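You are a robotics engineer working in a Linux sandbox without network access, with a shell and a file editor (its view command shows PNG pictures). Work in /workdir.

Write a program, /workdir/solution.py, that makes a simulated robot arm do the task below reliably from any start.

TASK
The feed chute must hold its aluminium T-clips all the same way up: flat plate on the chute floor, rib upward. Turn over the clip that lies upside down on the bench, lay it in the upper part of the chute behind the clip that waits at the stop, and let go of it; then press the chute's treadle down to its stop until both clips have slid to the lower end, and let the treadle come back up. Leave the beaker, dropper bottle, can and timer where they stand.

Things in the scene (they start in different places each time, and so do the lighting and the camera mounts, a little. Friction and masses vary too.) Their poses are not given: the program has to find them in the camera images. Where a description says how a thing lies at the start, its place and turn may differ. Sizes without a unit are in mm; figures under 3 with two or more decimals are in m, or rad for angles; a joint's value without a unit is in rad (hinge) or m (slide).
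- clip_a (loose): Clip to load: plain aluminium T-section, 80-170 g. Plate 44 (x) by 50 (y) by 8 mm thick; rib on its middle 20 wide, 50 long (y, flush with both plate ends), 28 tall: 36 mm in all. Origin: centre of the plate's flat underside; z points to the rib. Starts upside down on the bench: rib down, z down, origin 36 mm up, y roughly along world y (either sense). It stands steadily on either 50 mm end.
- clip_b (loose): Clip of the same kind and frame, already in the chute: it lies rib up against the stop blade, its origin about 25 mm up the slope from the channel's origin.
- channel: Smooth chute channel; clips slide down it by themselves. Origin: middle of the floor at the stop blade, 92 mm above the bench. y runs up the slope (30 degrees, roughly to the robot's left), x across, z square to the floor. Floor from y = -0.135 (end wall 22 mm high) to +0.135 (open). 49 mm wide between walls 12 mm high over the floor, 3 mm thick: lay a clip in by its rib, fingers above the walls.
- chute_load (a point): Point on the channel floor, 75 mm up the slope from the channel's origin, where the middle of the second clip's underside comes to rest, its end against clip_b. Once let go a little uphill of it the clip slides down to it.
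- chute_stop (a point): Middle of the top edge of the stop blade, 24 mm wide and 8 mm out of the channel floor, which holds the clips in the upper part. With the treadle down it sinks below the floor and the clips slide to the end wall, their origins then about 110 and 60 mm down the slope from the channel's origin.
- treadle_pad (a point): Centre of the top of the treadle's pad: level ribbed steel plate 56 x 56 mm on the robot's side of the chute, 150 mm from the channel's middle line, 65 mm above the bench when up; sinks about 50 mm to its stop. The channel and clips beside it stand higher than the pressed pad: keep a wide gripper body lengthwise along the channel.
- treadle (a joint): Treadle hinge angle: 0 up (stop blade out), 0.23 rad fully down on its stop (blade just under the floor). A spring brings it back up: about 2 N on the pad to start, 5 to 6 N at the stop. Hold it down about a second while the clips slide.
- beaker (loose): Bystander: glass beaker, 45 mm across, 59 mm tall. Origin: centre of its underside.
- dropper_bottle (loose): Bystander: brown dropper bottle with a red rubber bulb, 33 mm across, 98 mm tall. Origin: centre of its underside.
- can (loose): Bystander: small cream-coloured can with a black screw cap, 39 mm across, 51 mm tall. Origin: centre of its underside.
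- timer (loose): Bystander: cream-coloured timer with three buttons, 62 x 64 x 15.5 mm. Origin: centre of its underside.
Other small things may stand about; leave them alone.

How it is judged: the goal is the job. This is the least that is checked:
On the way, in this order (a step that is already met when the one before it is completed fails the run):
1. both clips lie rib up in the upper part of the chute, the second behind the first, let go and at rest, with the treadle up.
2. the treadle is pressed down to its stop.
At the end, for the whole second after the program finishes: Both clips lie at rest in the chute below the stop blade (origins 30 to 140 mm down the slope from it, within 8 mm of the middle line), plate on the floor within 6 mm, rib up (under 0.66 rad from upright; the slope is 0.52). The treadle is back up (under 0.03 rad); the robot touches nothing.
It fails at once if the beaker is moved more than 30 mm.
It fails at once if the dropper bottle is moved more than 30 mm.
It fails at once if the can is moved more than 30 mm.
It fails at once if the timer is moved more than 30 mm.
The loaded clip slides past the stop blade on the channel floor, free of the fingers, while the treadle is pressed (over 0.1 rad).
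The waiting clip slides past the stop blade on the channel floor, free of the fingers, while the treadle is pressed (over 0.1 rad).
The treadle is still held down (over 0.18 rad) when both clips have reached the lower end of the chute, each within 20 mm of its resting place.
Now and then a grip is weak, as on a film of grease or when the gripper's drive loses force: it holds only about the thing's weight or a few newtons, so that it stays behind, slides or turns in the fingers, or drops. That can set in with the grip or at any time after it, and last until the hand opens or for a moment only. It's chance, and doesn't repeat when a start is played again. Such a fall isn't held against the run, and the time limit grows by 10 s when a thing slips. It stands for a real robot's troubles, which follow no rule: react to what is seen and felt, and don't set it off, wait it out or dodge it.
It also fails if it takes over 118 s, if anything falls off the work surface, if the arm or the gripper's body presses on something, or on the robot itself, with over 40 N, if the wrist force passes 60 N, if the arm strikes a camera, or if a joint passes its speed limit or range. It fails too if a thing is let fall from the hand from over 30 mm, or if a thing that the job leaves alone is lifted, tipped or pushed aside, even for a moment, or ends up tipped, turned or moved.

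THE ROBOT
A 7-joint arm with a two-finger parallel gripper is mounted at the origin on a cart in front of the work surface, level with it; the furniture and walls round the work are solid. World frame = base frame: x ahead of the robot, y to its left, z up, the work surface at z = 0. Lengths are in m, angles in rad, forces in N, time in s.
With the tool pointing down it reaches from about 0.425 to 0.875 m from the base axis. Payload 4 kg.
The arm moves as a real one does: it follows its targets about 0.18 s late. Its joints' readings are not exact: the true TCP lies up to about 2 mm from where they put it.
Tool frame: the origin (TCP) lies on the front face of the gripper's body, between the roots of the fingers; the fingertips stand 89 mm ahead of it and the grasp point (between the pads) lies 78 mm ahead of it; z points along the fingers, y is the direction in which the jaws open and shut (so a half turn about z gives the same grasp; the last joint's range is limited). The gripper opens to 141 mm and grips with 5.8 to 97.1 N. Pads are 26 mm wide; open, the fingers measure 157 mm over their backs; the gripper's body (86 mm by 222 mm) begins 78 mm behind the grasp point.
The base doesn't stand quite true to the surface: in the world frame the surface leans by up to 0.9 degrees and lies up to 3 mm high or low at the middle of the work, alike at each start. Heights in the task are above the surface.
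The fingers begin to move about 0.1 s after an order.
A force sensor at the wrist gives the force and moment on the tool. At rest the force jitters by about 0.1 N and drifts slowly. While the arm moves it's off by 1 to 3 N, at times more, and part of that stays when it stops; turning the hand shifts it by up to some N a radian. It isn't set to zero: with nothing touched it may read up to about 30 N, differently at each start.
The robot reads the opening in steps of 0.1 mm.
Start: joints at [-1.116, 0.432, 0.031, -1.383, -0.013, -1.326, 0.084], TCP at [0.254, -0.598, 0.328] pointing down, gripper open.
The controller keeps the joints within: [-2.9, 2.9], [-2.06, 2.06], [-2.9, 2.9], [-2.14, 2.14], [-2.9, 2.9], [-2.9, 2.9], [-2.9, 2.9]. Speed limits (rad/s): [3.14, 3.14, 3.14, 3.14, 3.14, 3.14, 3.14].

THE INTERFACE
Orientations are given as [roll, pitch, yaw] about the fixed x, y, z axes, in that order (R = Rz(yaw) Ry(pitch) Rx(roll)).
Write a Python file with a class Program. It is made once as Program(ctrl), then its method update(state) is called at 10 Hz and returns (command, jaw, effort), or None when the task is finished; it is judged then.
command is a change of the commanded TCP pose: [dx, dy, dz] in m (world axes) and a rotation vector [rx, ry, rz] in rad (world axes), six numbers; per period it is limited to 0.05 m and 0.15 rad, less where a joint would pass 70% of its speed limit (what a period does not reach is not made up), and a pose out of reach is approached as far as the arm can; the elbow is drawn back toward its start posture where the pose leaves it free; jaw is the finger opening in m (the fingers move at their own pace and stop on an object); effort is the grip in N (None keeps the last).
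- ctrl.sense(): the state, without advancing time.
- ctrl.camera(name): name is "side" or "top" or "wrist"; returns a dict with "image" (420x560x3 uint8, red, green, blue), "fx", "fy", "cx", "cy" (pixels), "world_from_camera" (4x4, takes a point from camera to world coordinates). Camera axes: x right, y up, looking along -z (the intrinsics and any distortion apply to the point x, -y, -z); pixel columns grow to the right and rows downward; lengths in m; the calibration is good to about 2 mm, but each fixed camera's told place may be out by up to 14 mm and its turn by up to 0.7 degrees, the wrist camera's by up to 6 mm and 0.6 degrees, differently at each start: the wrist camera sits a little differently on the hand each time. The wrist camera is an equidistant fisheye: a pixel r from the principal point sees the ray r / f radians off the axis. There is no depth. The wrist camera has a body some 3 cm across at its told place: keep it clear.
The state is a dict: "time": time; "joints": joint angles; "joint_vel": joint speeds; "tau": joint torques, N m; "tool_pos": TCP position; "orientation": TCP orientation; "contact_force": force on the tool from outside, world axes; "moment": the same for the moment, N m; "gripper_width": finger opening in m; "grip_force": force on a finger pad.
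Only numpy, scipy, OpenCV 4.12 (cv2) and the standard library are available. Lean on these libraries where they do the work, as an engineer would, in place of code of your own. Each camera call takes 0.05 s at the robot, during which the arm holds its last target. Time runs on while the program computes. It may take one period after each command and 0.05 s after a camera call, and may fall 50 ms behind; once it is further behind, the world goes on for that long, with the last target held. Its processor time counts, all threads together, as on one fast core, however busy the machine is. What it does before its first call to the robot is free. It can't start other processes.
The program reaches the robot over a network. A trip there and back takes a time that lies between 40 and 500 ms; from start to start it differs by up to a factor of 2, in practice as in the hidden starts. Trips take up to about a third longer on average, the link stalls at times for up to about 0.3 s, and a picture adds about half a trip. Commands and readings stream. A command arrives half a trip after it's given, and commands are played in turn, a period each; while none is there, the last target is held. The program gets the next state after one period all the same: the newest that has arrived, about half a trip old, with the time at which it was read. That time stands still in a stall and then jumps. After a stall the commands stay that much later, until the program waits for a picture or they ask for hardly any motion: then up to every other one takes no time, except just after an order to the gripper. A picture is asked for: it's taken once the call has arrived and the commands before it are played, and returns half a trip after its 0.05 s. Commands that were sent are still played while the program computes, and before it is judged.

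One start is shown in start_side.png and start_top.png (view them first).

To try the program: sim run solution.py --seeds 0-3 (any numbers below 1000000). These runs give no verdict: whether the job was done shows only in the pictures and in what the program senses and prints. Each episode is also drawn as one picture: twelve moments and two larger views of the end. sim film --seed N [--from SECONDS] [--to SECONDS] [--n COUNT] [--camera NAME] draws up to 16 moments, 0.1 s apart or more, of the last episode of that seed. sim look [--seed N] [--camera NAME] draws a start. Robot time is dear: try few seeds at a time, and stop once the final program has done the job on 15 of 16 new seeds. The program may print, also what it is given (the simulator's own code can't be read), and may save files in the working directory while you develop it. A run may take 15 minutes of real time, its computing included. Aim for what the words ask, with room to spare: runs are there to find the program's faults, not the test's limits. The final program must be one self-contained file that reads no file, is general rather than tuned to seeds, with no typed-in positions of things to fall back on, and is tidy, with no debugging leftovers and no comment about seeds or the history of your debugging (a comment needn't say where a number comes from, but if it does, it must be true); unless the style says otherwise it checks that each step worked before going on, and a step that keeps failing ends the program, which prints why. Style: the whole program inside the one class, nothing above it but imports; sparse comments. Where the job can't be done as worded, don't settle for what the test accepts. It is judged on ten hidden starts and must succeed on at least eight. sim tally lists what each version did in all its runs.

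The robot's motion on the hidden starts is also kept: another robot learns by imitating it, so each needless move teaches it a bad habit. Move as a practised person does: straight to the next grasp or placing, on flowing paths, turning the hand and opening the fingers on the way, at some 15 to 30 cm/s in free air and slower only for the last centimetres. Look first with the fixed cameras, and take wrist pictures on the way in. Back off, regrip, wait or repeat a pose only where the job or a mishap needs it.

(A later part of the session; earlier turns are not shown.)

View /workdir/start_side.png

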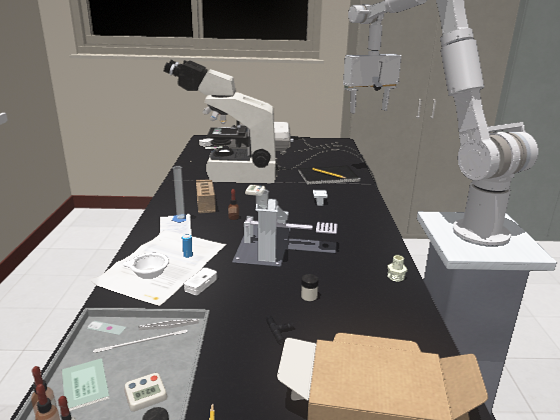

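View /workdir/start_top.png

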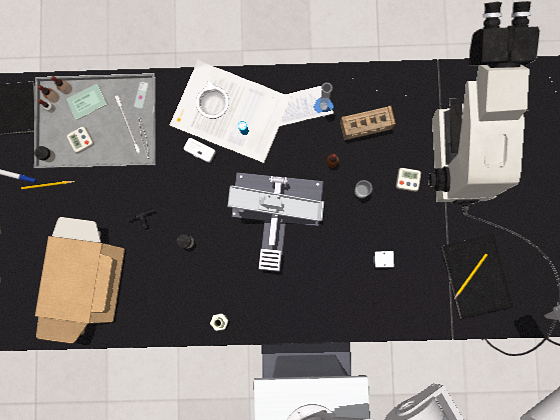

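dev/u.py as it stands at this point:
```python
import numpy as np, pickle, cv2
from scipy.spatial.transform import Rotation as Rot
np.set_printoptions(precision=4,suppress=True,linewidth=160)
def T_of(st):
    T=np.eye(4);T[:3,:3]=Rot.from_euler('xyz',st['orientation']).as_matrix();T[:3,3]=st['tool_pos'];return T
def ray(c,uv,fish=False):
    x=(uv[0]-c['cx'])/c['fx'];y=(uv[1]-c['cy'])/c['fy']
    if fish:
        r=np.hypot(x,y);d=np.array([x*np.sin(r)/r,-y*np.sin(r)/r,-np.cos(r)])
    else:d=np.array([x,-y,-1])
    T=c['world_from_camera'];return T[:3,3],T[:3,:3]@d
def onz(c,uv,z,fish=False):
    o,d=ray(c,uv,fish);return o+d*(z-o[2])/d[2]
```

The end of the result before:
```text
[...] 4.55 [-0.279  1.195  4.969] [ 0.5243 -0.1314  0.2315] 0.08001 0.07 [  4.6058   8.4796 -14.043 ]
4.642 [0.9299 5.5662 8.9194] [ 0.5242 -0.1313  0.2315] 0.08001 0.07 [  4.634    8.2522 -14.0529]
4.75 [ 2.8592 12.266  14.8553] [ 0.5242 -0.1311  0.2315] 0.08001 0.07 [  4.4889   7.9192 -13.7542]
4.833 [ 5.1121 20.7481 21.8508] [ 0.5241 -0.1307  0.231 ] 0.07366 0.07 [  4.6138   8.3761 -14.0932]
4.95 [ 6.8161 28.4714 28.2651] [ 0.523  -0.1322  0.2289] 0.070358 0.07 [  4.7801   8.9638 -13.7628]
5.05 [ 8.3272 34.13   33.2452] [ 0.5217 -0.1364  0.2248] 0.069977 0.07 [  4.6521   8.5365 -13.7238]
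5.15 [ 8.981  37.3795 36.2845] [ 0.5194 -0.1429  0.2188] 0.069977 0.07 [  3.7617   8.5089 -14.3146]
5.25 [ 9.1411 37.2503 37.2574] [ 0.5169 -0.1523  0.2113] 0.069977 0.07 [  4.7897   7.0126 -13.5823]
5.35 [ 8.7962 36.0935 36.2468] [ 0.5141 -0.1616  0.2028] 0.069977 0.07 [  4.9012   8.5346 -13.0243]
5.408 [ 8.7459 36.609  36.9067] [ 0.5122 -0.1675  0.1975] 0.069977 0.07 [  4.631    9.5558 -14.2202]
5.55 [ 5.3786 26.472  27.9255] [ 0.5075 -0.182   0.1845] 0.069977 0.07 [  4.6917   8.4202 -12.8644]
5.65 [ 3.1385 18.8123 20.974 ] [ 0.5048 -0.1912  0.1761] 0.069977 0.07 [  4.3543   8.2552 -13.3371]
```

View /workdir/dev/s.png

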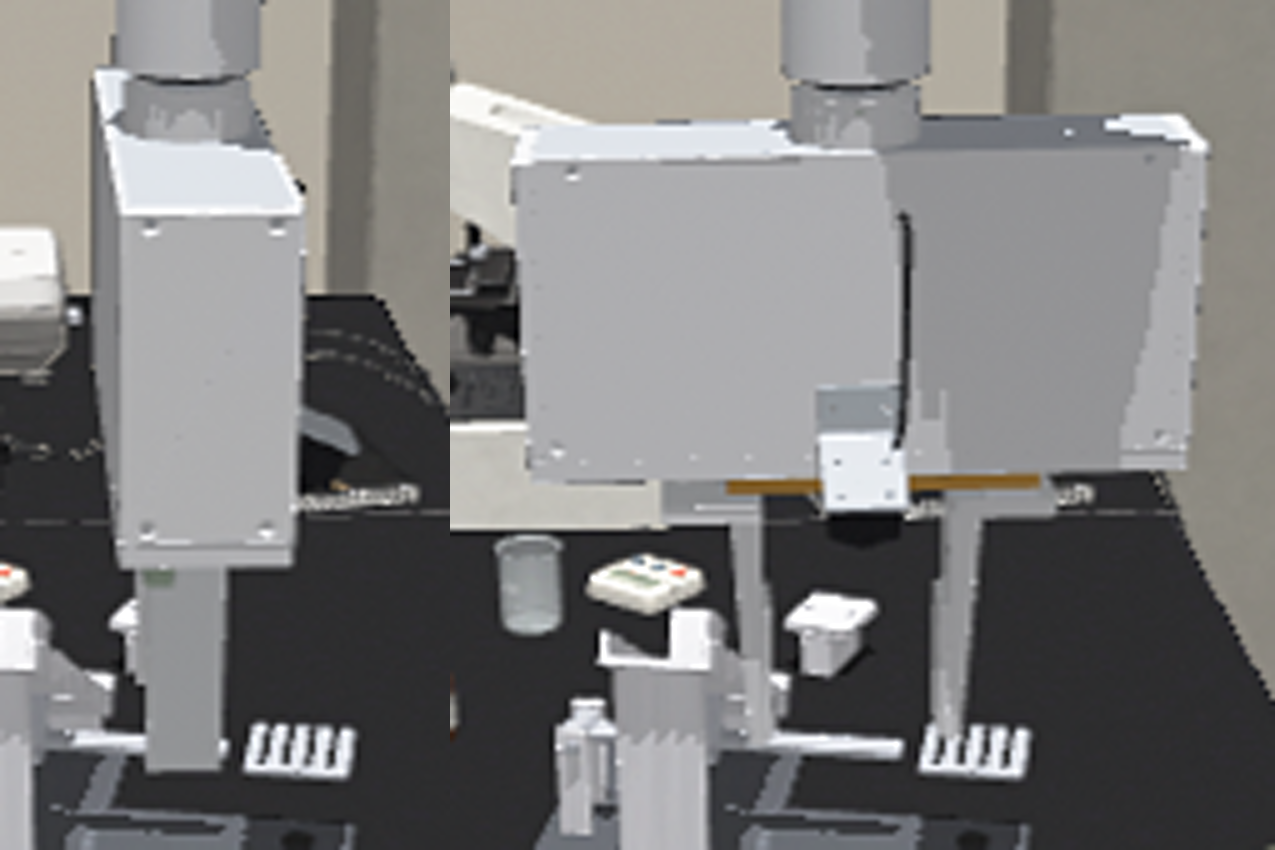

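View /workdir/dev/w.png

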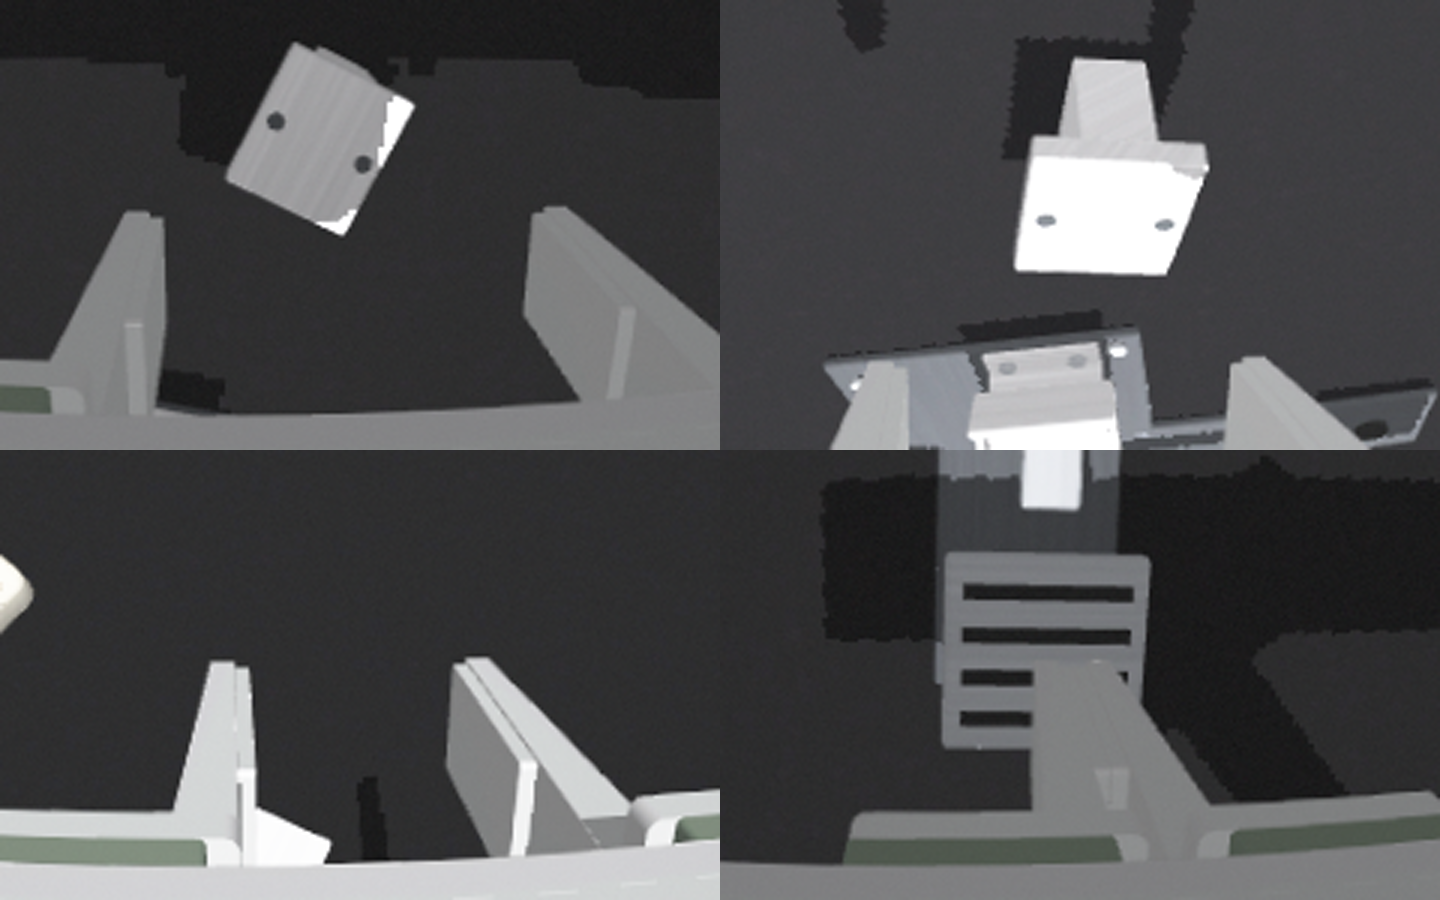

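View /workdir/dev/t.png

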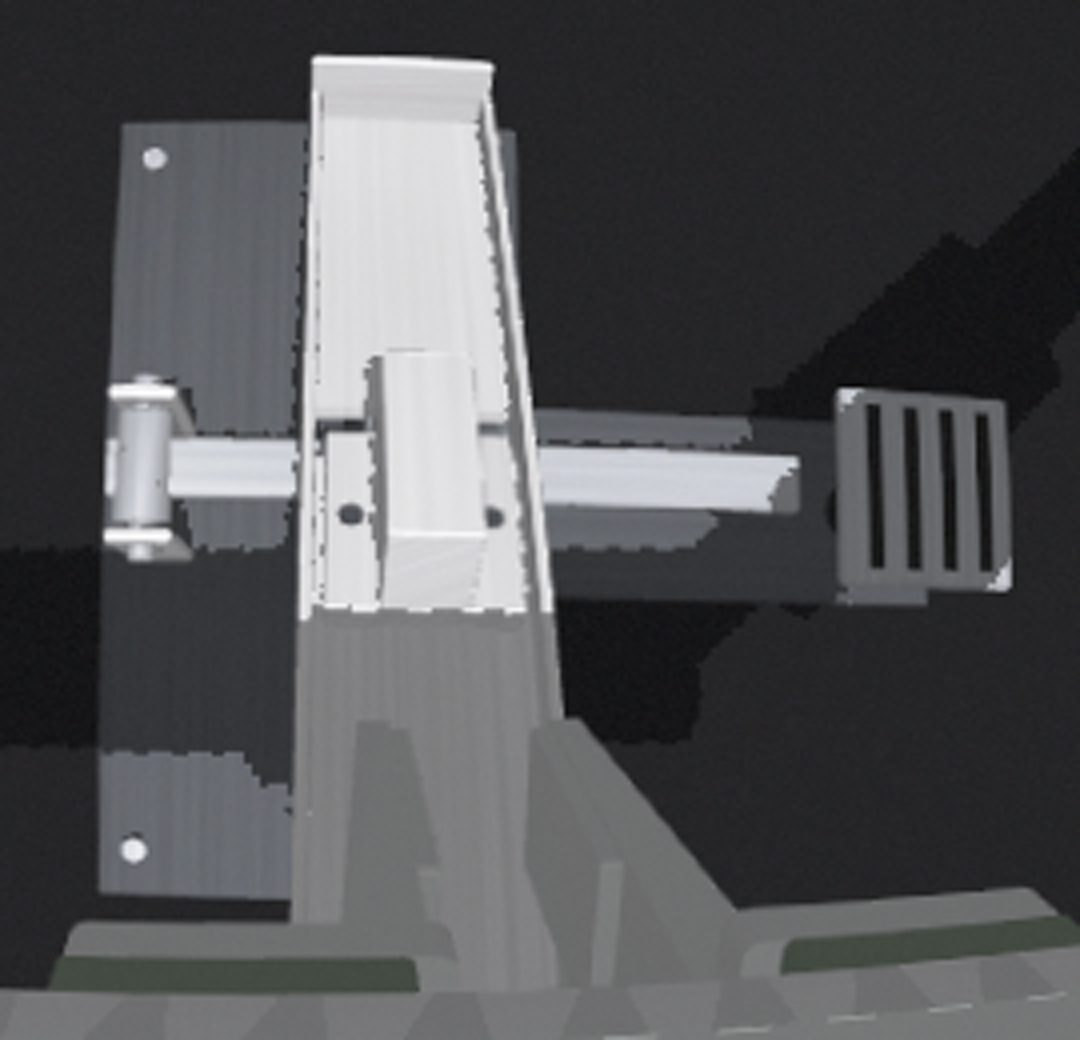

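```bash
cd /workdir; cat > dev/kin.py <<'E'
from u import *
from scipy.optimize import least_squares
log,pics=pickle.load(open('p1.pkl','rb'))
for n,c,st,p,R in pics:
    if n=='wrist':
        M=np.linalg.inv(T_of(st))@c['world_from_camera'];print(M[:3,3]*1000,Rot.from_matrix(M[:3,:3]).as_rotvec())
Q=np.array([l[0]['joints'] for l in log]);T=np.array([T_of(l[0]) for l in log])
def fk(x,Q,sg):
    ax='zyzyzyz';R=np.tile(np.eye(3),(len(Q),1,1));p=np.zeros((len(Q),3))
    off=x[:24].reshape(8,3)
    for i in range(7):
        p=p+R@off[i];R=R@Rot.from_euler(ax[i],sg[i]*Q[:,i]).as_matrix()
    p=p+R@off[7];R=R@Rot.from_rotvec(x[24:]).as_matrix();return p,R
def res(x,sg):
    p,R=fk(x,Q,sg);return np.r_[(p-T[:,:3,3]).ravel(),(R-T[:,:3,:3]).ravel(),1e-4*x[:24]]
import itertools
for s in itertools.product([1,-1],repeat=3):
  for yaw in (0,3.1):
    sg=[1,1,s[0],-1,s[1],-1,s[2]]
    r=least_squares(res,np.r_[np.zeros(26),yaw],args=(sg,),max_nfev=20)
    if r.cost<1e-1: print(sg,r.cost,r.x[:24].reshape(8,3),r.x[24:])
S=[p for p in pics if p[0]=='side']
def tool_pt(k,uv,axis,val):
    o,d=ray(S[k][1],uv);Ti=np.linalg.inv(T_of(S[k][2]));o=Ti[:3,:3]@o+Ti[:3,3];d=Ti[:3,:3]@d
    return (o+d*(val-o[axis])/d[axis])*1000
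a=lambda u,v:(270+u/5-.4,80+v/5-.4)
for n,uv,y in [('body tl',a(120,213),.111),('body tr',a(302,213),.111),('bl',a(120,567),.111),('br',a(292,563),.111),('ftip l',a(147,770),.038),('ftip r',a(222,768),.038),('fix tip',a(362,450),.0),('fix low',a(330,485),.0),('fix root',a(300,410),.0),('link l',a(118,30),0),('link r',a(260,30),0)]:
    print(n,tool_pt(5,uv,1,y),tool_pt(5,uv,1,-y))
E
cd dev; python3 kin.py
```

```text
[  76.006   -23.3563 -106.4146] [2.0938 2.0926 0.2538]
[  76.0831  -23.4661 -106.5423] [2.0944 2.0933 0.2544]
[  77.674   -22.7961 -108.0665] [2.0944 2.096  0.2552]
[  75.9378  -23.4243 -106.4838] [2.0926 2.0928 0.2554]
[  76.0719  -23.3061 -106.329 ] [2.0946 2.0922 0.2531]
[  75.826   -23.1496 -106.6047] [2.0934 2.0914 0.2549]
[  76.4696  -23.5757 -106.3658] [2.0938 2.0923 0.2538]
[  76.077   -23.289  -106.4528] [2.0937 2.0928 0.2536]
[1, 1, 1, -1, 1, -1, 1] 1.5153659822039078e-09 [[ 0.      0.      0.1214]
 [ 0.      0.0363  0.1214]
 [-0.      0.0363  0.2566]
 [ 0.     -0.0339  0.2566]
 [-0.     -0.0339  0.222 ]
 [ 0.     -0.0263  0.222 ]
 [-0.     -0.0263  0.1362]
 [-0.     -0.      0.1362]] [-0.      0.      3.1416]
body tl [ 18.2959 111.     -56.5478] [  27.9625 -111.     -113.0134]
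body tr [-51.2773 111.     -56.8302] [ -24.0143 -111.     -113.2244]
bl [ 15.6653 111.      89.978 ] [  25.9973 -111.       -3.5467]
br [-54.3722 111.      88.1354] [ -26.3264 -111.       -4.9232]
ftip l [  7.05    38.     144.6385] [ 11.7215 -38.     104.5546]
ftip r [-22.0541  38.     143.787 ] [-14.634  -38.     103.7835]
fix tip [-62.7521   0.      -1.1067] [-62.7521   0.      -1.1067]
fix low [-52.2841   0.      11.9437] [-52.2841   0.      11.9437]
fix root [-40.3821   0.     -15.7416] [-40.3821   0.     -15.7416]
link l [  24.8545    0.     -144.8886] [  24.8545    0.     -144.8886]
link r [ -21.066     0.     -145.1392] [ -21.066     0.     -145.1392]
```

```bash
cd /workdir/dev; cat > ov.py <<'E'
from u import *
log,pics=pickle.load(open('p1.pkl','rb'))
W=[p for p in pics if p[0]=='wrist']
M=np.linalg.inv(T_of(W[0][2]))@W[0][1]['world_from_camera']
def tp(k,uv,axis,val):
    c=dict(W[k][1]);c['world_from_camera']=M;o,d=ray(c,uv,True);return (o+d*(val-o[axis])/d[axis])*1000
f=lambda im,k:cv2.resize(im[...,::-1],None,fx=k,fy=k,interpolation=cv2.INTER_CUBIC)
cv2.imwrite('t.png',np.vstack([f(W[3][1]['image'][230:315,240:430],8),f(W[7][1]['image'][230:315,230:420],8)]))
for k in range(8): print(k,W[k][2]['gripper_width'])
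E
python3 ov.py
```

View /workdir/dev/t.png

```text
0 0.140462
1 0.08001
2 0.069977
3 0.043942
4 0.019939
5 0.019939
6 0.000508
7 0.059944
```

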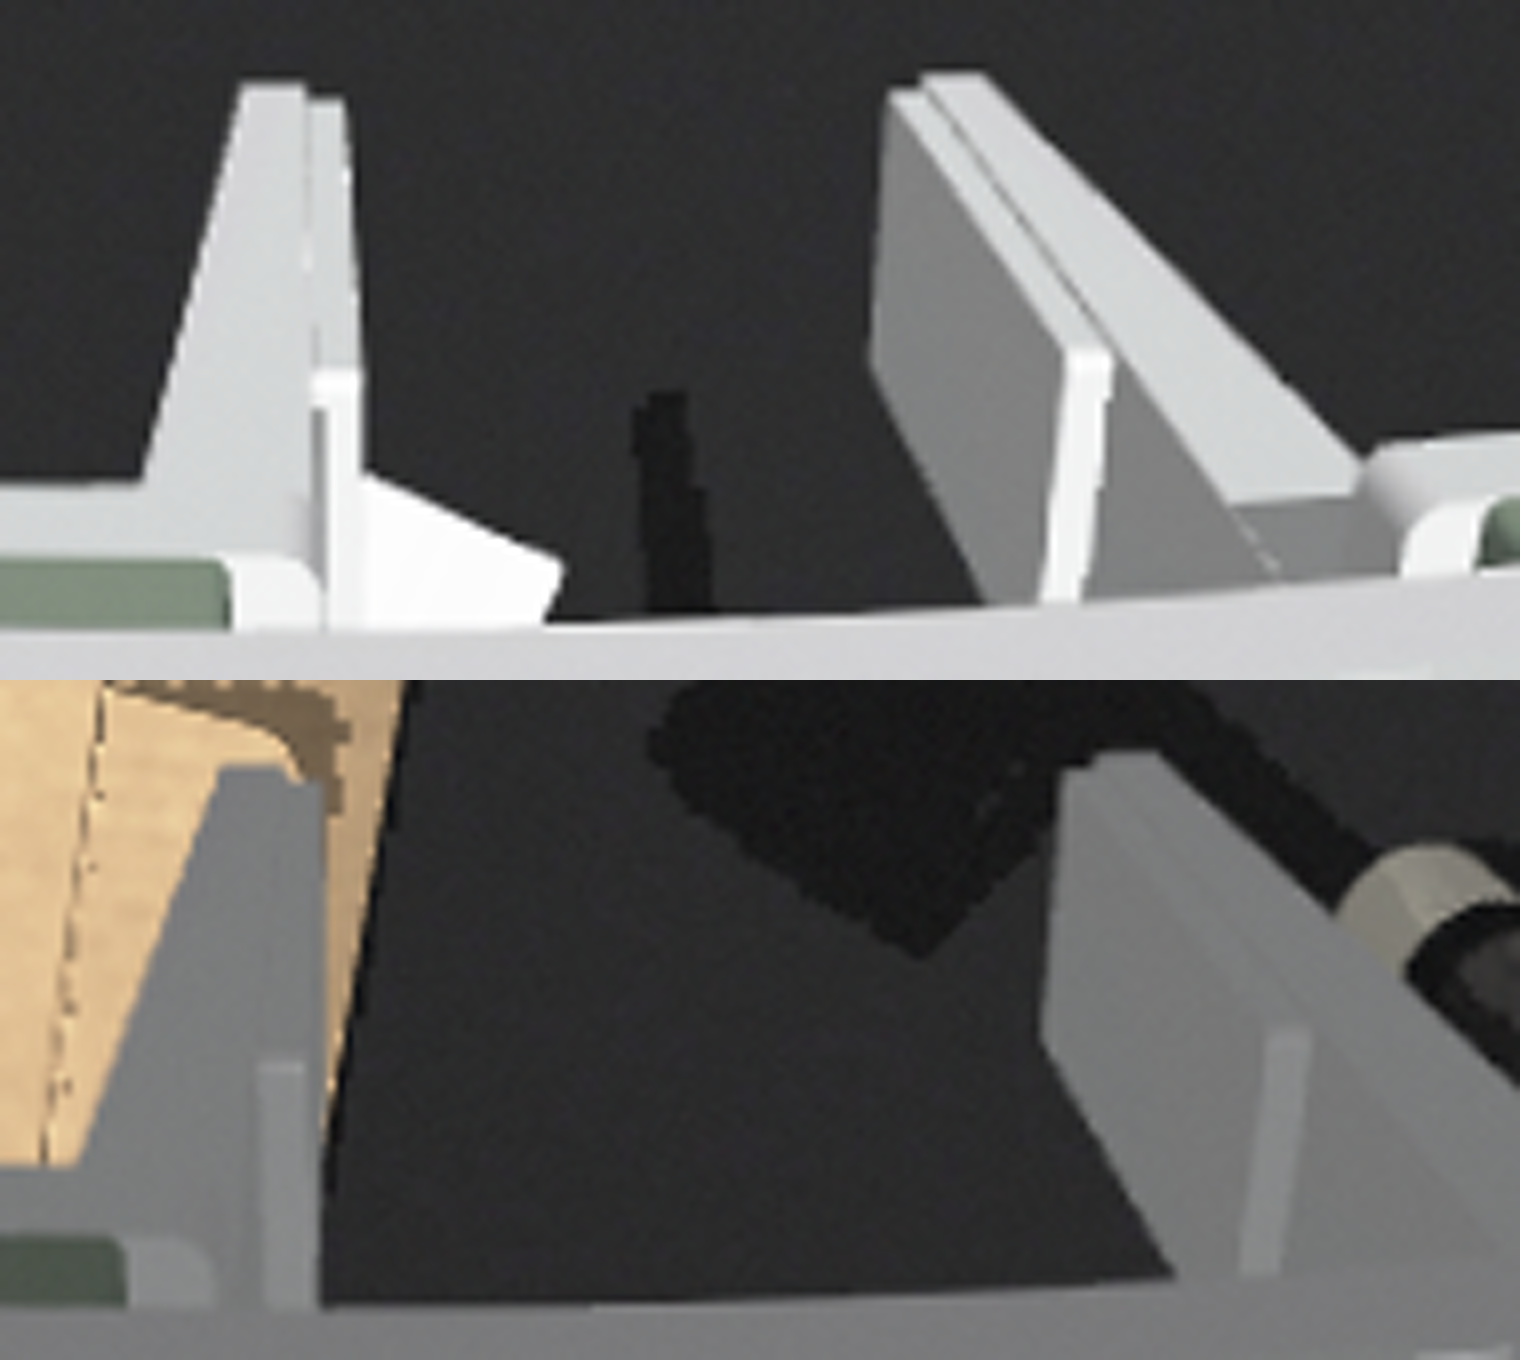

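```bash
cd /workdir/dev; cat > vis.py <<'E'
import itertools
from types import SimpleNamespace
import cv2, numpy as np
from scipy.ndimage import map_coordinates
from scipy.optimize import least_squares
from scipy.spatial.transform import Rotation as Rot
class V:
    EDGES = np.array([(i, i | b) for i in range(8) for b in (1, 2, 4) if not i & b])
    FACES = np.array([[0,1,2,3],[4,5,6,7],[0,1,4,5],[2,3,6,7],[0,2,4,6],[1,3,5,7]])
    @staticmethod
    def box(x,y,z): return np.array(list(itertools.product(x,y,z)),float)/1000
    @staticmethod
    def frame(pos=(0,0,0),turn=(0,0,0)):
        T=np.eye(4);T[:3,:3]=Rot.from_rotvec(turn).as_matrix();T[:3,3]=pos;return T
    @staticmethod
    def put(T,P): return P@T[:3,:3].T+T[:3,3]
    def view(s,c,fish):
        return SimpleNamespace(rgb=c['image'],gray=cv2.GaussianBlur(cv2.cvtColor(c['image'],cv2.COLOR_RGB2GRAY).astype(np.float32),(0,0),.6),f=np.array([c['fx'],c['fy']]),c=np.array([c['cx'],c['cy']]),T=np.array(c['world_from_camera']),fish=fish)
    def project(s,v,P):
        q=(P-v.T[:3,3])@v.T[:3,:3]*[1,-1,-1]
        if v.fish:
            r=np.hypot(q[...,:1],q[...,1:2])+1e-12
            return v.c+v.f*q[...,:2]*np.arctan2(r,q[...,2:])/r
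        return v.c+v.f*q[...,:2]/q[...,2:]
    def cast(s,eye,P,blocks):
        F=blocks[:,s.FACES];mid=F.mean(2)
        n=np.cross(F[:,:,3]-F[:,:,0],F[:,:,2]-F[:,:,1])
        n*=np.sign(((mid-blocks.mean(1)[:,None])*n).sum(-1,keepdims=True))
        along=(n.reshape(-1,3)@(P-eye).T).reshape(len(blocks),6,-1)
        t=((mid-eye)*n).sum(-1)[...,None]/(along+1e-20)
        near=np.where(along<0,t,0).max(1);far=np.where(along<0,np.inf,t).min(1)
        return np.where(near<far,near,np.inf)
    def outline(s,v,body,others,step=3):
        ends=body[:,s.EDGES].reshape(-1,2,3);px=s.project(v,ends)
        cnt=np.maximum((np.linalg.norm(px[:,1]-px[:,0],axis=1)/step).astype(int),1)
        k=np.repeat(np.arange(len(ends)),cnt);u=(np.arange(len(k))-np.repeat(np.cumsum(cnt)-cnt,cnt)+.5)/cnt[k]
        d=ends[k,1]-ends[k,0];P=ends[k,0]+u[:,None]*d;eye=v.T[:3,3]
        side=np.cross(d,P-eye);side*=(np.linalg.norm(P-eye,axis=1)/np.linalg.norm(side,axis=1)/v.f[0])[:,None]
        a,b=[np.isfinite(s.cast(eye,P+e*side,body).min(0)) for e in(-.05,.05)]
        side[b]*=-1;keep=a!=b
        allb=np.concatenate([body,others])
        keep&=~np.isfinite(s.cast(eye,P+2.5*side,allb).min(0))
        keep&=np.isfinite(s.cast(eye,P-1.5*side,body).min(0))
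        if len(others):keep&=s.cast(eye,P-1.5*side,others).min(0)>1
        uv=s.project(v,P);t=s.project(v,P+1e-3*d)-uv;n=t[:,::-1]*[1,-1]/np.linalg.norm(t,axis=1)[:,None]
        n*=np.sign(((s.project(v,P+side)-uv)*n).sum(1))[:,None]
        keep&=((uv>6)&(uv<[553,413])).all(1)
        return P[keep],uv[keep],n[keep],k[keep],u[keep]
    def find(s,v,uv,n,reach):
        r=np.arange(-reach-1,reach+1.01,.5);q=uv[:,None]+r[:,None]*n[:,None]
        I=map_coordinates(v.gray,[q[...,1],q[...,0]],order=1,mode='nearest')
        drop=I[:,:-2]-I[:,2:];rel=drop/(I[:,:-2]+I[:,2:]+60)
        i=np.argmax((rel*np.exp(-.5*(r[1:-1]/reach)**2))[:,1:-1],1)+1;j=np.arange(len(uv))
        for _ in range(2): i=np.clip(i+np.argmax([drop[j,i-1],drop[j,i],drop[j,i+1]],0)-1,1,drop.shape[1]-2)
        a,b,c=drop[j,i-1],drop[j,i],drop[j,i+1]
        off=r[1:-1][i]+.5*np.clip(.5*(a-c)/np.minimum(a-2*b+c,-1e-6),-1,1)
        return off,np.clip((rel[j,i]-.015)/.1,0,1)
E
cat > geo.py <<'E'
from u import *
from vis import *
s=V();box=s.box
log,pics=pickle.load(open('p1.pkl','rb'))
W=[p for p in pics if p[0]=='wrist']
M=np.linalg.inv(T_of(W[0][2]))@W[0][1]['world_from_camera']
def grip(w,g):
    h=w*500;out=[]
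    pad=box((-g['pw'],g['pw']),(h,h+3),(36,g['pz']))
    f=box((-g['fw'],g['fw']),(h+3,h+g['ft']),(g['cz'],89));f[[2,6],1]=(h+g['fr'])/1000
    car=box((-g['fw'],g['fw']),(h+3,h+48),(-15,g['cz']))
    for b in (pad,f,car): out+=[b,b*[1,-1,1]]
    out.append(box((-27,g['bx']),(-111,111),(-128,g['bz'])))
    return np.array(out)
def chute(g):
    S=s.frame((0,0,.092),(np.pi/6,0,0))
    ch=[s.put(S,box((-27.5,27.5),(-135,135),(-g['th'],12))),s.put(S,box((-27.5,27.5),(-g['ey'],-135),(-g['th'],22)))]
    ch.append(box((-178,-122),(-28,28),(65-g['pt'],65)))
    ch.append(box((-g['lx'],55),(-g['lw'],g['lw']),(g['lz']-8,g['lz'])))
    base=[box((g['b0'],g['b1']),(g['by0'],g['by1']),(0,g['bh']))]
    cb=[s.put(S,box((-10,10),(0,50),(8,36)))]
    return np.array(ch),np.array(base),np.array(cb)
clip=np.array([box((-22,22),(-25,25),(0,8)),box((-10,10),(-25,25),(8,36))])
g0=dict(pw=13,pz=87,fw=13,ft=8,fr=13,cz=10,bx=27,bz=-17,th=3,ey=138,pt=5,lx=105,lw=8,lz=72,b0=-38,b1=85,by0=-122,by1=122,bh=6,
 mx=0,my=0,mz=0,ma=0,mb=0,mc=0,tx=0,ty=0,tz=0,ta=0,tb=0,tc=0,cx=607.5,cy=104.3,cyaw=-11,ax=525,ay=-131,ayaw=-25,z0=0,sx=0,sy=0)
def scene(g):
    dM=s.frame(np.array([g['mx'],g['my'],g['mz']])/1000,np.radians([g['ma'],g['mb'],g['mc']]))
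    dT=s.frame(np.array([g['tx'],g['ty'],g['tz']])/1000,np.radians([g['ta'],g['tb'],g['tc']]))
    B=s.frame((.6,0,g['z0']/1000),np.radians([g['sx'],g['sy'],0]))@s.frame((-.6,0,0))
    C=B@s.frame((g['cx']/1000,g['cy']/1000,0),(0,0,np.radians(g['cyaw'])))
    A=B@s.frame((g['ax']/1000,g['ay']/1000,.036),(0,0,np.radians(g['ayaw'])))@s.frame(turn=(np.pi,0,0))
    return dM,dT,C,A
def parts(g,k):
    dM,dT,C,A=scene(g)
    ch,base,cb=[s.put(C,b) for b in chute(g)];cl=s.put(A,clip)
    if k<0:
        v=views[k];v.T=pics[0][1]['world_from_camera']@dT;return v,[(ch,cb),(base,np.concatenate([ch,cb])),(cl,cb)]
    v=views[k];T=W[k][1]['world_from_camera'];v.T=T@dM;G=s.put(T@np.linalg.inv(M),grip(W[k][2]['gripper_width'],g))
    return v,[(G,np.concatenate([ch,cl,base])),(ch,np.concatenate([cb,G])),(base,np.concatenate([ch,cb,G])),(cl,G)]
views={k:s.view(W[k][1],True) for k in range(1,7)};views[-1]=s.view(pics[0][1],False)
def draw(g,fn):
    ims=[]
    for k in range(1,7):
        v,ps=parts(g,k);im=cv2.resize(v.rgb[...,::-1],None,fx=2,fy=2,interpolation=cv2.INTER_CUBIC)
        for b,o in ps:
            for p in s.outline(v,b,o)[1]: cv2.circle(im,tuple(np.round((p*2+.5)*16).astype(int)),14,(0,0,255),-1,cv2.LINE_AA,4)
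        ims.append(im[40:680,340:1000])
    cv2.imwrite(fn,np.vstack([np.hstack(ims[:3]),np.hstack(ims[3:])]))
if __name__=='__main__': draw(g0,'t.png')
E
python3 geo.py
```

View /workdir/dev/t.png

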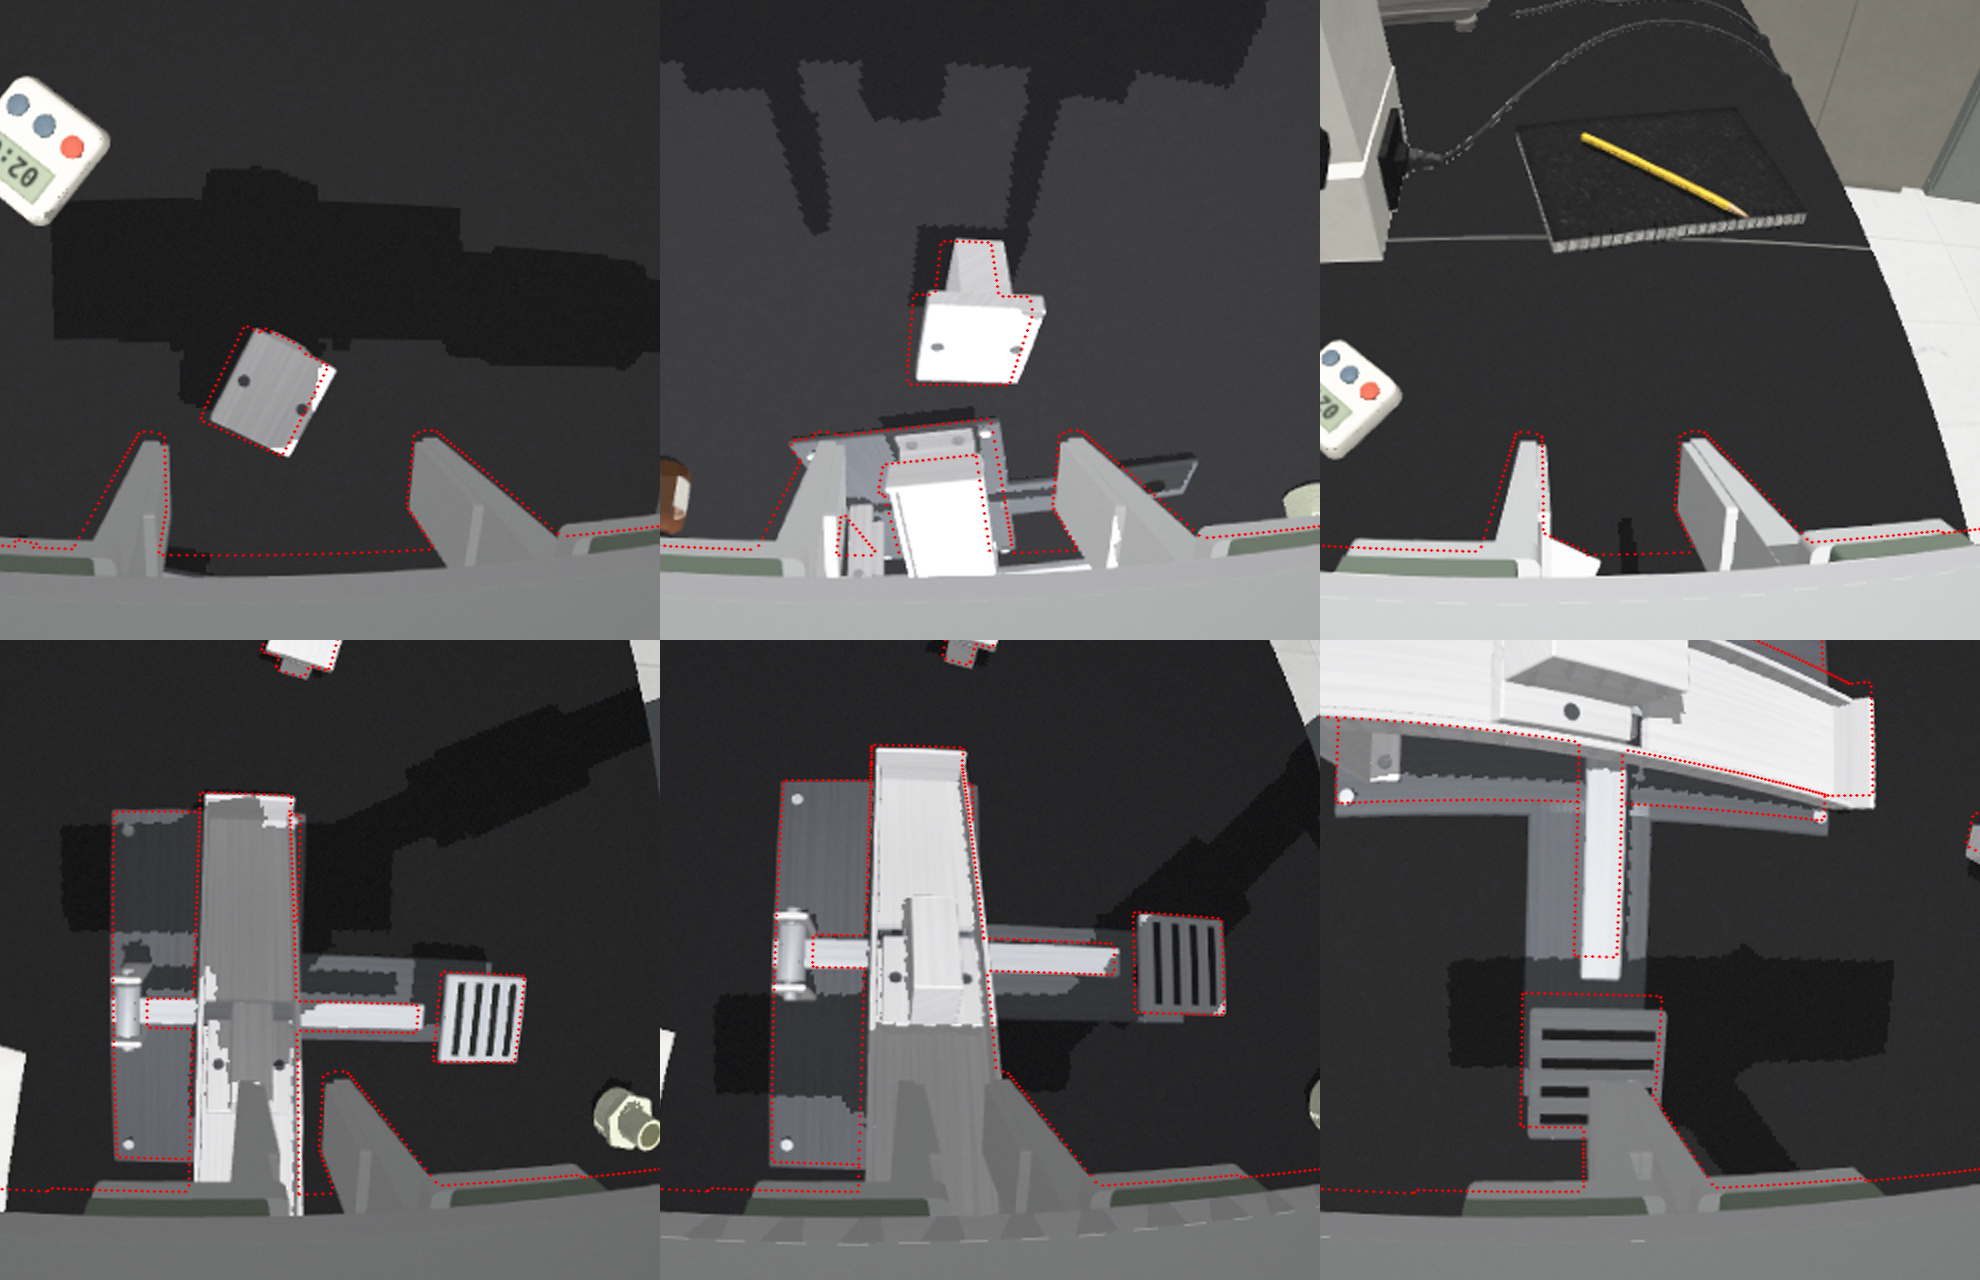

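```bash
cd /workdir/dev; cat > geo2.py <<'E'
from geo import *
g=dict(g0);g.update(bx=25,bz=-22,cz=14,fr=12,ax=521,ay=-130)
keys=list(g);sig={k:4. for k in keys}
for k in 'ma mb mc ta tb tc'.split():sig[k]=.4
for k in 'sx sy'.split():sig[k]=.6
for k in 'tx ty tz cx cy cyaw ax ay ayaw'.split():sig[k]=10
sig['pw']=.01;sig['bx']=.01;sig['fw']=1
x0=np.array([g[k] for k in keys],float);S=np.array([sig[k] for k in keys]);x=x0.copy()
for reach in (9,6,4,3,2,2):
    g=dict(zip(keys,x));obs=[]
    for k in views:
        v,ps=parts(g,k)
        for j,(b,o) in enumerate(ps):
            P,uv,n,e,u=s.outline(v,b,o)
            if len(P)==0: continue
            off,w=s.find(v,uv,n,reach if k>0 else min(reach,3));obs.append((k,j,e,u,uv+off[:,None]*n,n,w))
    def res(x,split=False):
        g=dict(zip(keys,x));out=[];cache={}
        for k,j,e,u,t,n,w in obs:
            if k not in cache:cache[k]=parts(g,k)
            v,ps=cache[k];E=ps[j][0][:,s.EDGES].reshape(-1,2,3)[e];P=E[:,0]+u[:,None]*(E[:,1]-E[:,0])
            out.append(w*((s.project(v,P)-t)*n).sum(1))
        return out if split else np.r_[np.concatenate(out),(x-x0)/S*.5]
    x=least_squares(res,x,loss='cauchy' if reach<5 else 'soft_l1',f_scale=.5,x_scale=S,max_nfev=15).x
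g=dict(zip(keys,x));print({k:round(float(v),2) for k,v in g.items()})
for o,r in zip(obs,res(x,True)):print(o[0],o[1],len(r),np.round(np.median(abs(r)),2),np.round(np.mean(r),2))
draw(g,'t.png');pickle.dump(g,open('g0.pkl','wb'))
E
time python3 geo2.py
```

View /workdir/dev/t.png

```text
{'pw': 13.0, 'pz': 88.89, 'fw': 12.22, 'ft': 8.01, 'fr': 12.09, 'cz': 19.85, 'bx': 25.0, 'bz': -17.52, 'th': 4.2, 'ey': 138.31, 'pt': 1.21, 'lx': 109.54, 'lw': 7.24, 'lz': 65.49, 'b0': -39.34, 'b1': 89.46, 'by0': -123.79, 'by1': 125.06, 'bh': 5.09, 'mx': -2.51, 'my': 0.65, 'mz': -0.06, 'ma': 0.44, 'mb': -0.42, 'mc': -0.32, 'tx': 0.76, 'ty': -25.72, 'tz': -3.24, 'ta': 0.69, 'tb': -0.06, 'tc': 0.3, 'cx': 603.82, 'cy': 101.97, 'cyaw': -11.35, 'ax': 520.08, 'ay': -132.53, 'ayaw': -26.49, 'z0': -1.98, 'sx': 0.13, 'sy': 0.37}
1 0 255 0.1 0.08
1 2 7 1.43 1.73
1 3 64 0.3 0.23
2 0 215 0.05 -0.03
2 1 60 0.11 -0.03
2 2 79 0.34 0.17
2 3 77 0.34 0.36
3 0 255 0.11 0.07
3 3 12 1.36 1.23
4 0 220 0.03 -0.03
4 1 265 0.18 0.16
4 2 107 0.25 0.02
4 3 34 0.17 0.24
5 0 191 0.04 -0.04
5 1 278 0.14 0.04
5 2 105 0.2 -0.06
5 3 31 0.19 0.11
6 0 208 0.12 -0.0
6 1 364 0.18 -0.08
6 2 105 0.2 0.12
6 3 52 0.44 0.46
-1 0 156 0.18 0.03
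-1 1 75 0.14 0.09
-1 2 24 0.1 0.07

real	0m7.857s
user	0m20.456s
sys	0m0.277s
```

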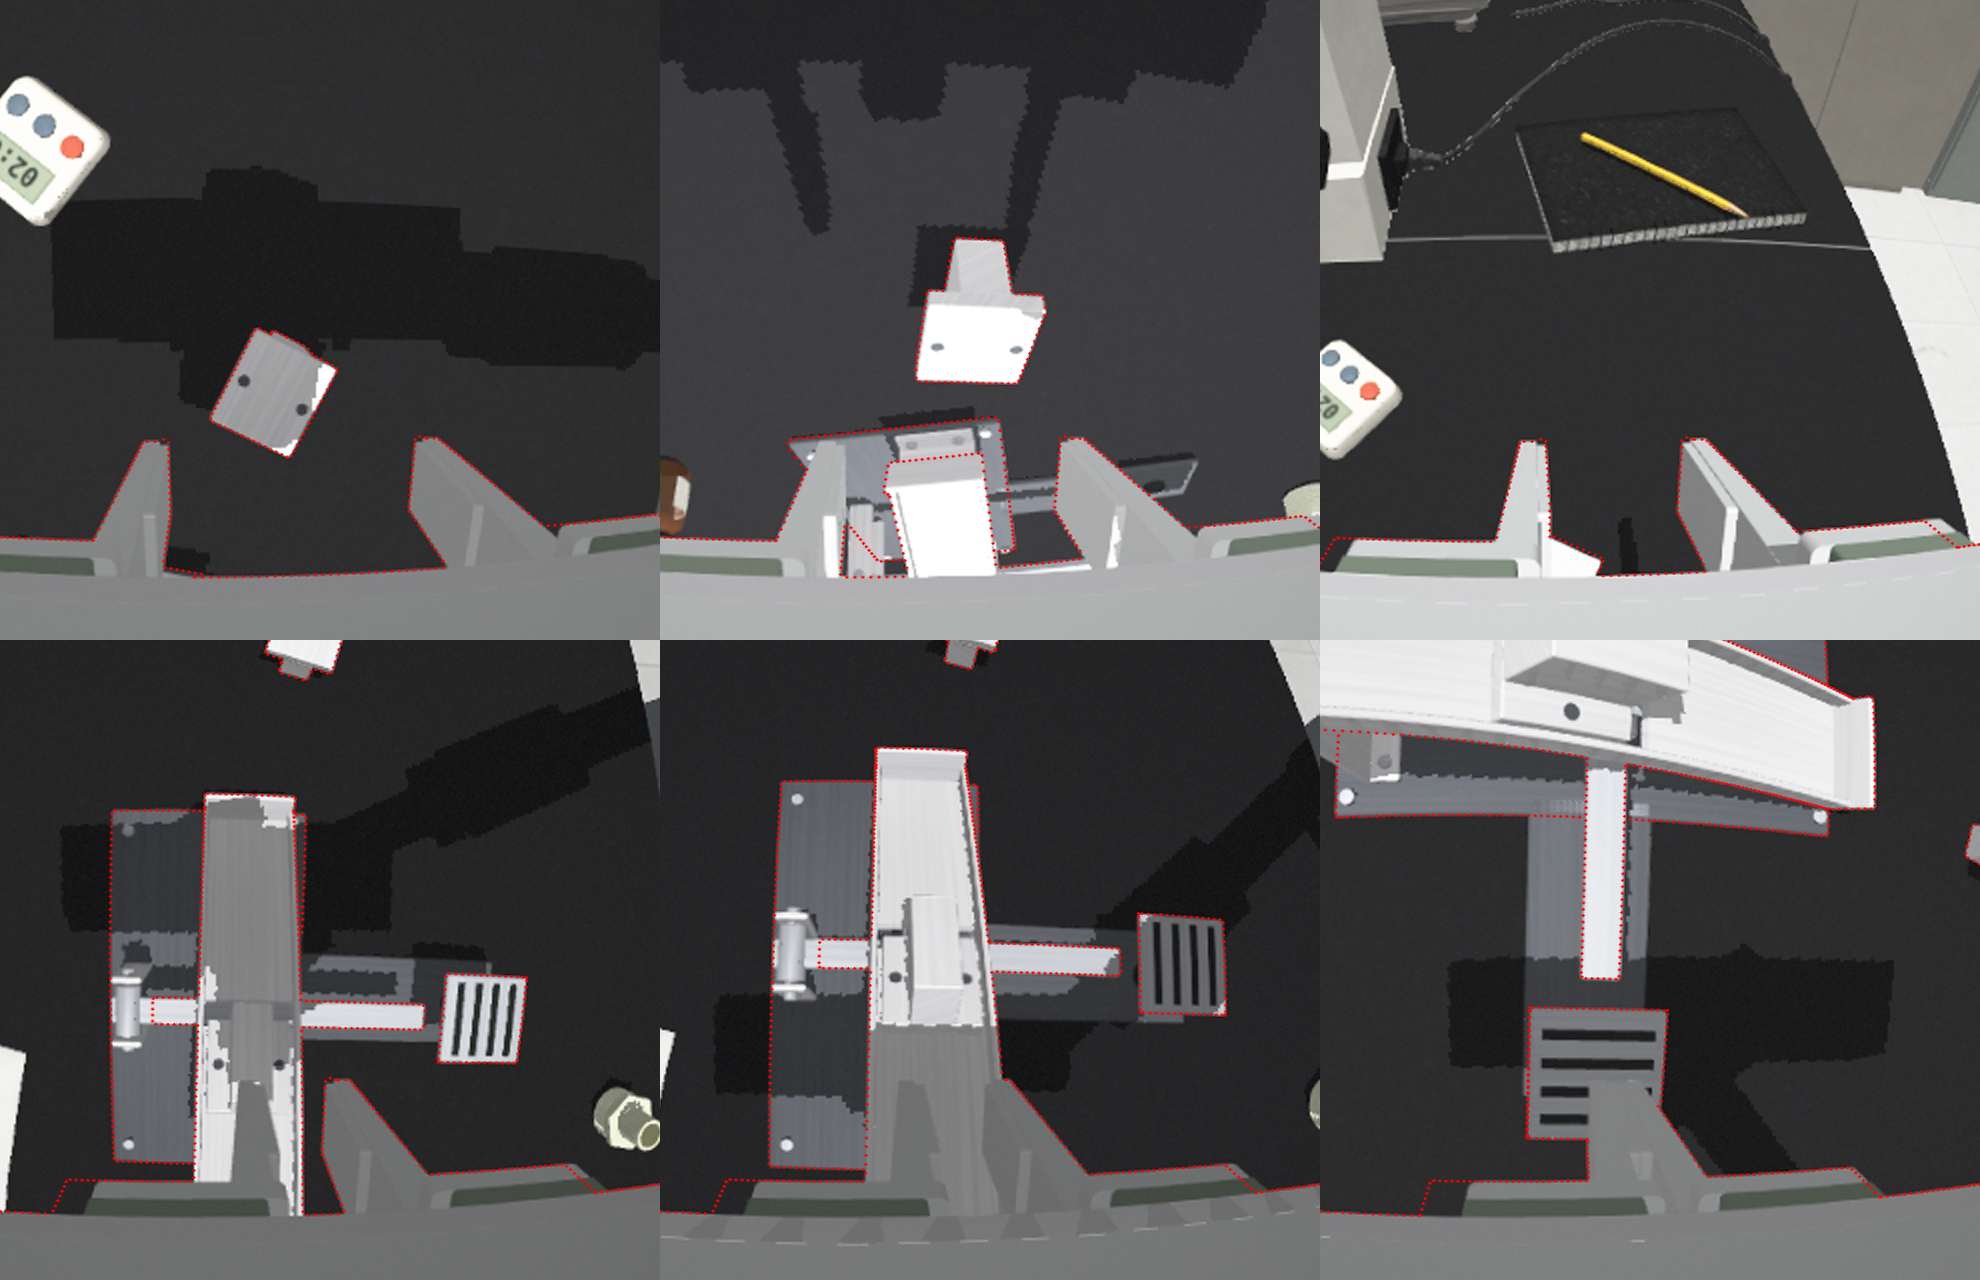

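```bash
cd /workdir/dev; cat > geo3.py <<'E'
from geo import *
g=pickle.load(open('g0.pkl','rb'));dM,dT,C,A=scene(g)
def R(k,uv):
    c=dict(W[k][1]);c['world_from_camera']=c['world_from_camera']@dM;return ray(c,uv,True)
def tri(F,*obs):
    Am=np.zeros((3,3));b=np.zeros(3)
    for k,uv in obs:
        o,d=R(k,uv);Pm=np.eye(3)-np.outer(d,d);Am+=Pm;b+=Pm@o
    return s.put(np.linalg.inv(F),np.linalg.solve(Am,b))*1000
def onp(F,k,uv,z):
    o,d=R(k,uv);Fi=np.linalg.inv(F);o=s.put(Fi,o);d=Fi[:3,:3]@d;return (o+d*(z-o[2])/d[2])*1000
px=lambda u,v,i:((u-660*(i%3)+340-.5)/2,(v-640*(i//3)+40-.5)/2)
print('holes A',onp(A,1,px(244,381,0),0),onp(A,1,px(302,409,0),0))
S=C@s.frame((0,0,.092),(np.pi/6,0,0))
print('holes B',onp(S,5,px(895,977,4),.008),onp(S,5,px(967,979,4),.008),onp(S,6,px(1572,711,5),.008))
print('hinge',tri(C,(4,px(127,1010,3)),(5,px(792,954,4))),onp(C,5,px(792,954,4),.06))
def fk(q):
    off=[(0,0,.2428),(0,0,0),(0,.0726,.5132),(0,0,0),(0,-.0678,.444),(0,0,0),(0,-.0526,.2724)];sg=[1,1,1,-1,1,-1,1];T=np.eye(4)
    for i in range(7):T=T@s.frame(off[i],np.eye(3)[2-i%2]*sg[i]*q[i])
    return T@s.frame(turn=(0,0,np.pi))
T0=fk([-1.116,0.432,0.031,-1.383,-0.013,-1.326,0.084]);T1=fk(log[0][0]['joints']);print(T0[:3,3],T1[:3,3],log[0][0]['tool_pos'],(T0-T1)[:3,3]*1000,Rot.from_matrix(T0[:3,:3]@T1[:3,:3].T).as_rotvec())
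st,p,Rm,j=log[32];print(Rot.from_matrix(T_of(st)[:3,:3]@Rm.T).as_rotvec())
E
python3 geo3.py
```

```text
holes A [16.073  -0.2001  0.    ] [-15.6459  -0.0841   0.    ]
holes B [16.1449 24.9314  8.    ] [-16.6641  25.1484   8.    ] [-15.7082  23.9937   8.    ]
hinge [70.2347  0.4358 60.4449] [69.9589  0.3772 60.    ]
[ 0.2546 -0.5983  0.3283] [ 0.2552 -0.5982  0.3243] [ 0.2551 -0.5981  0.3244] [-0.6066 -0.0681  3.9595] [-0.0079  0.0009  0.0024]
[-0.0079  0.0019  0.0051]
```

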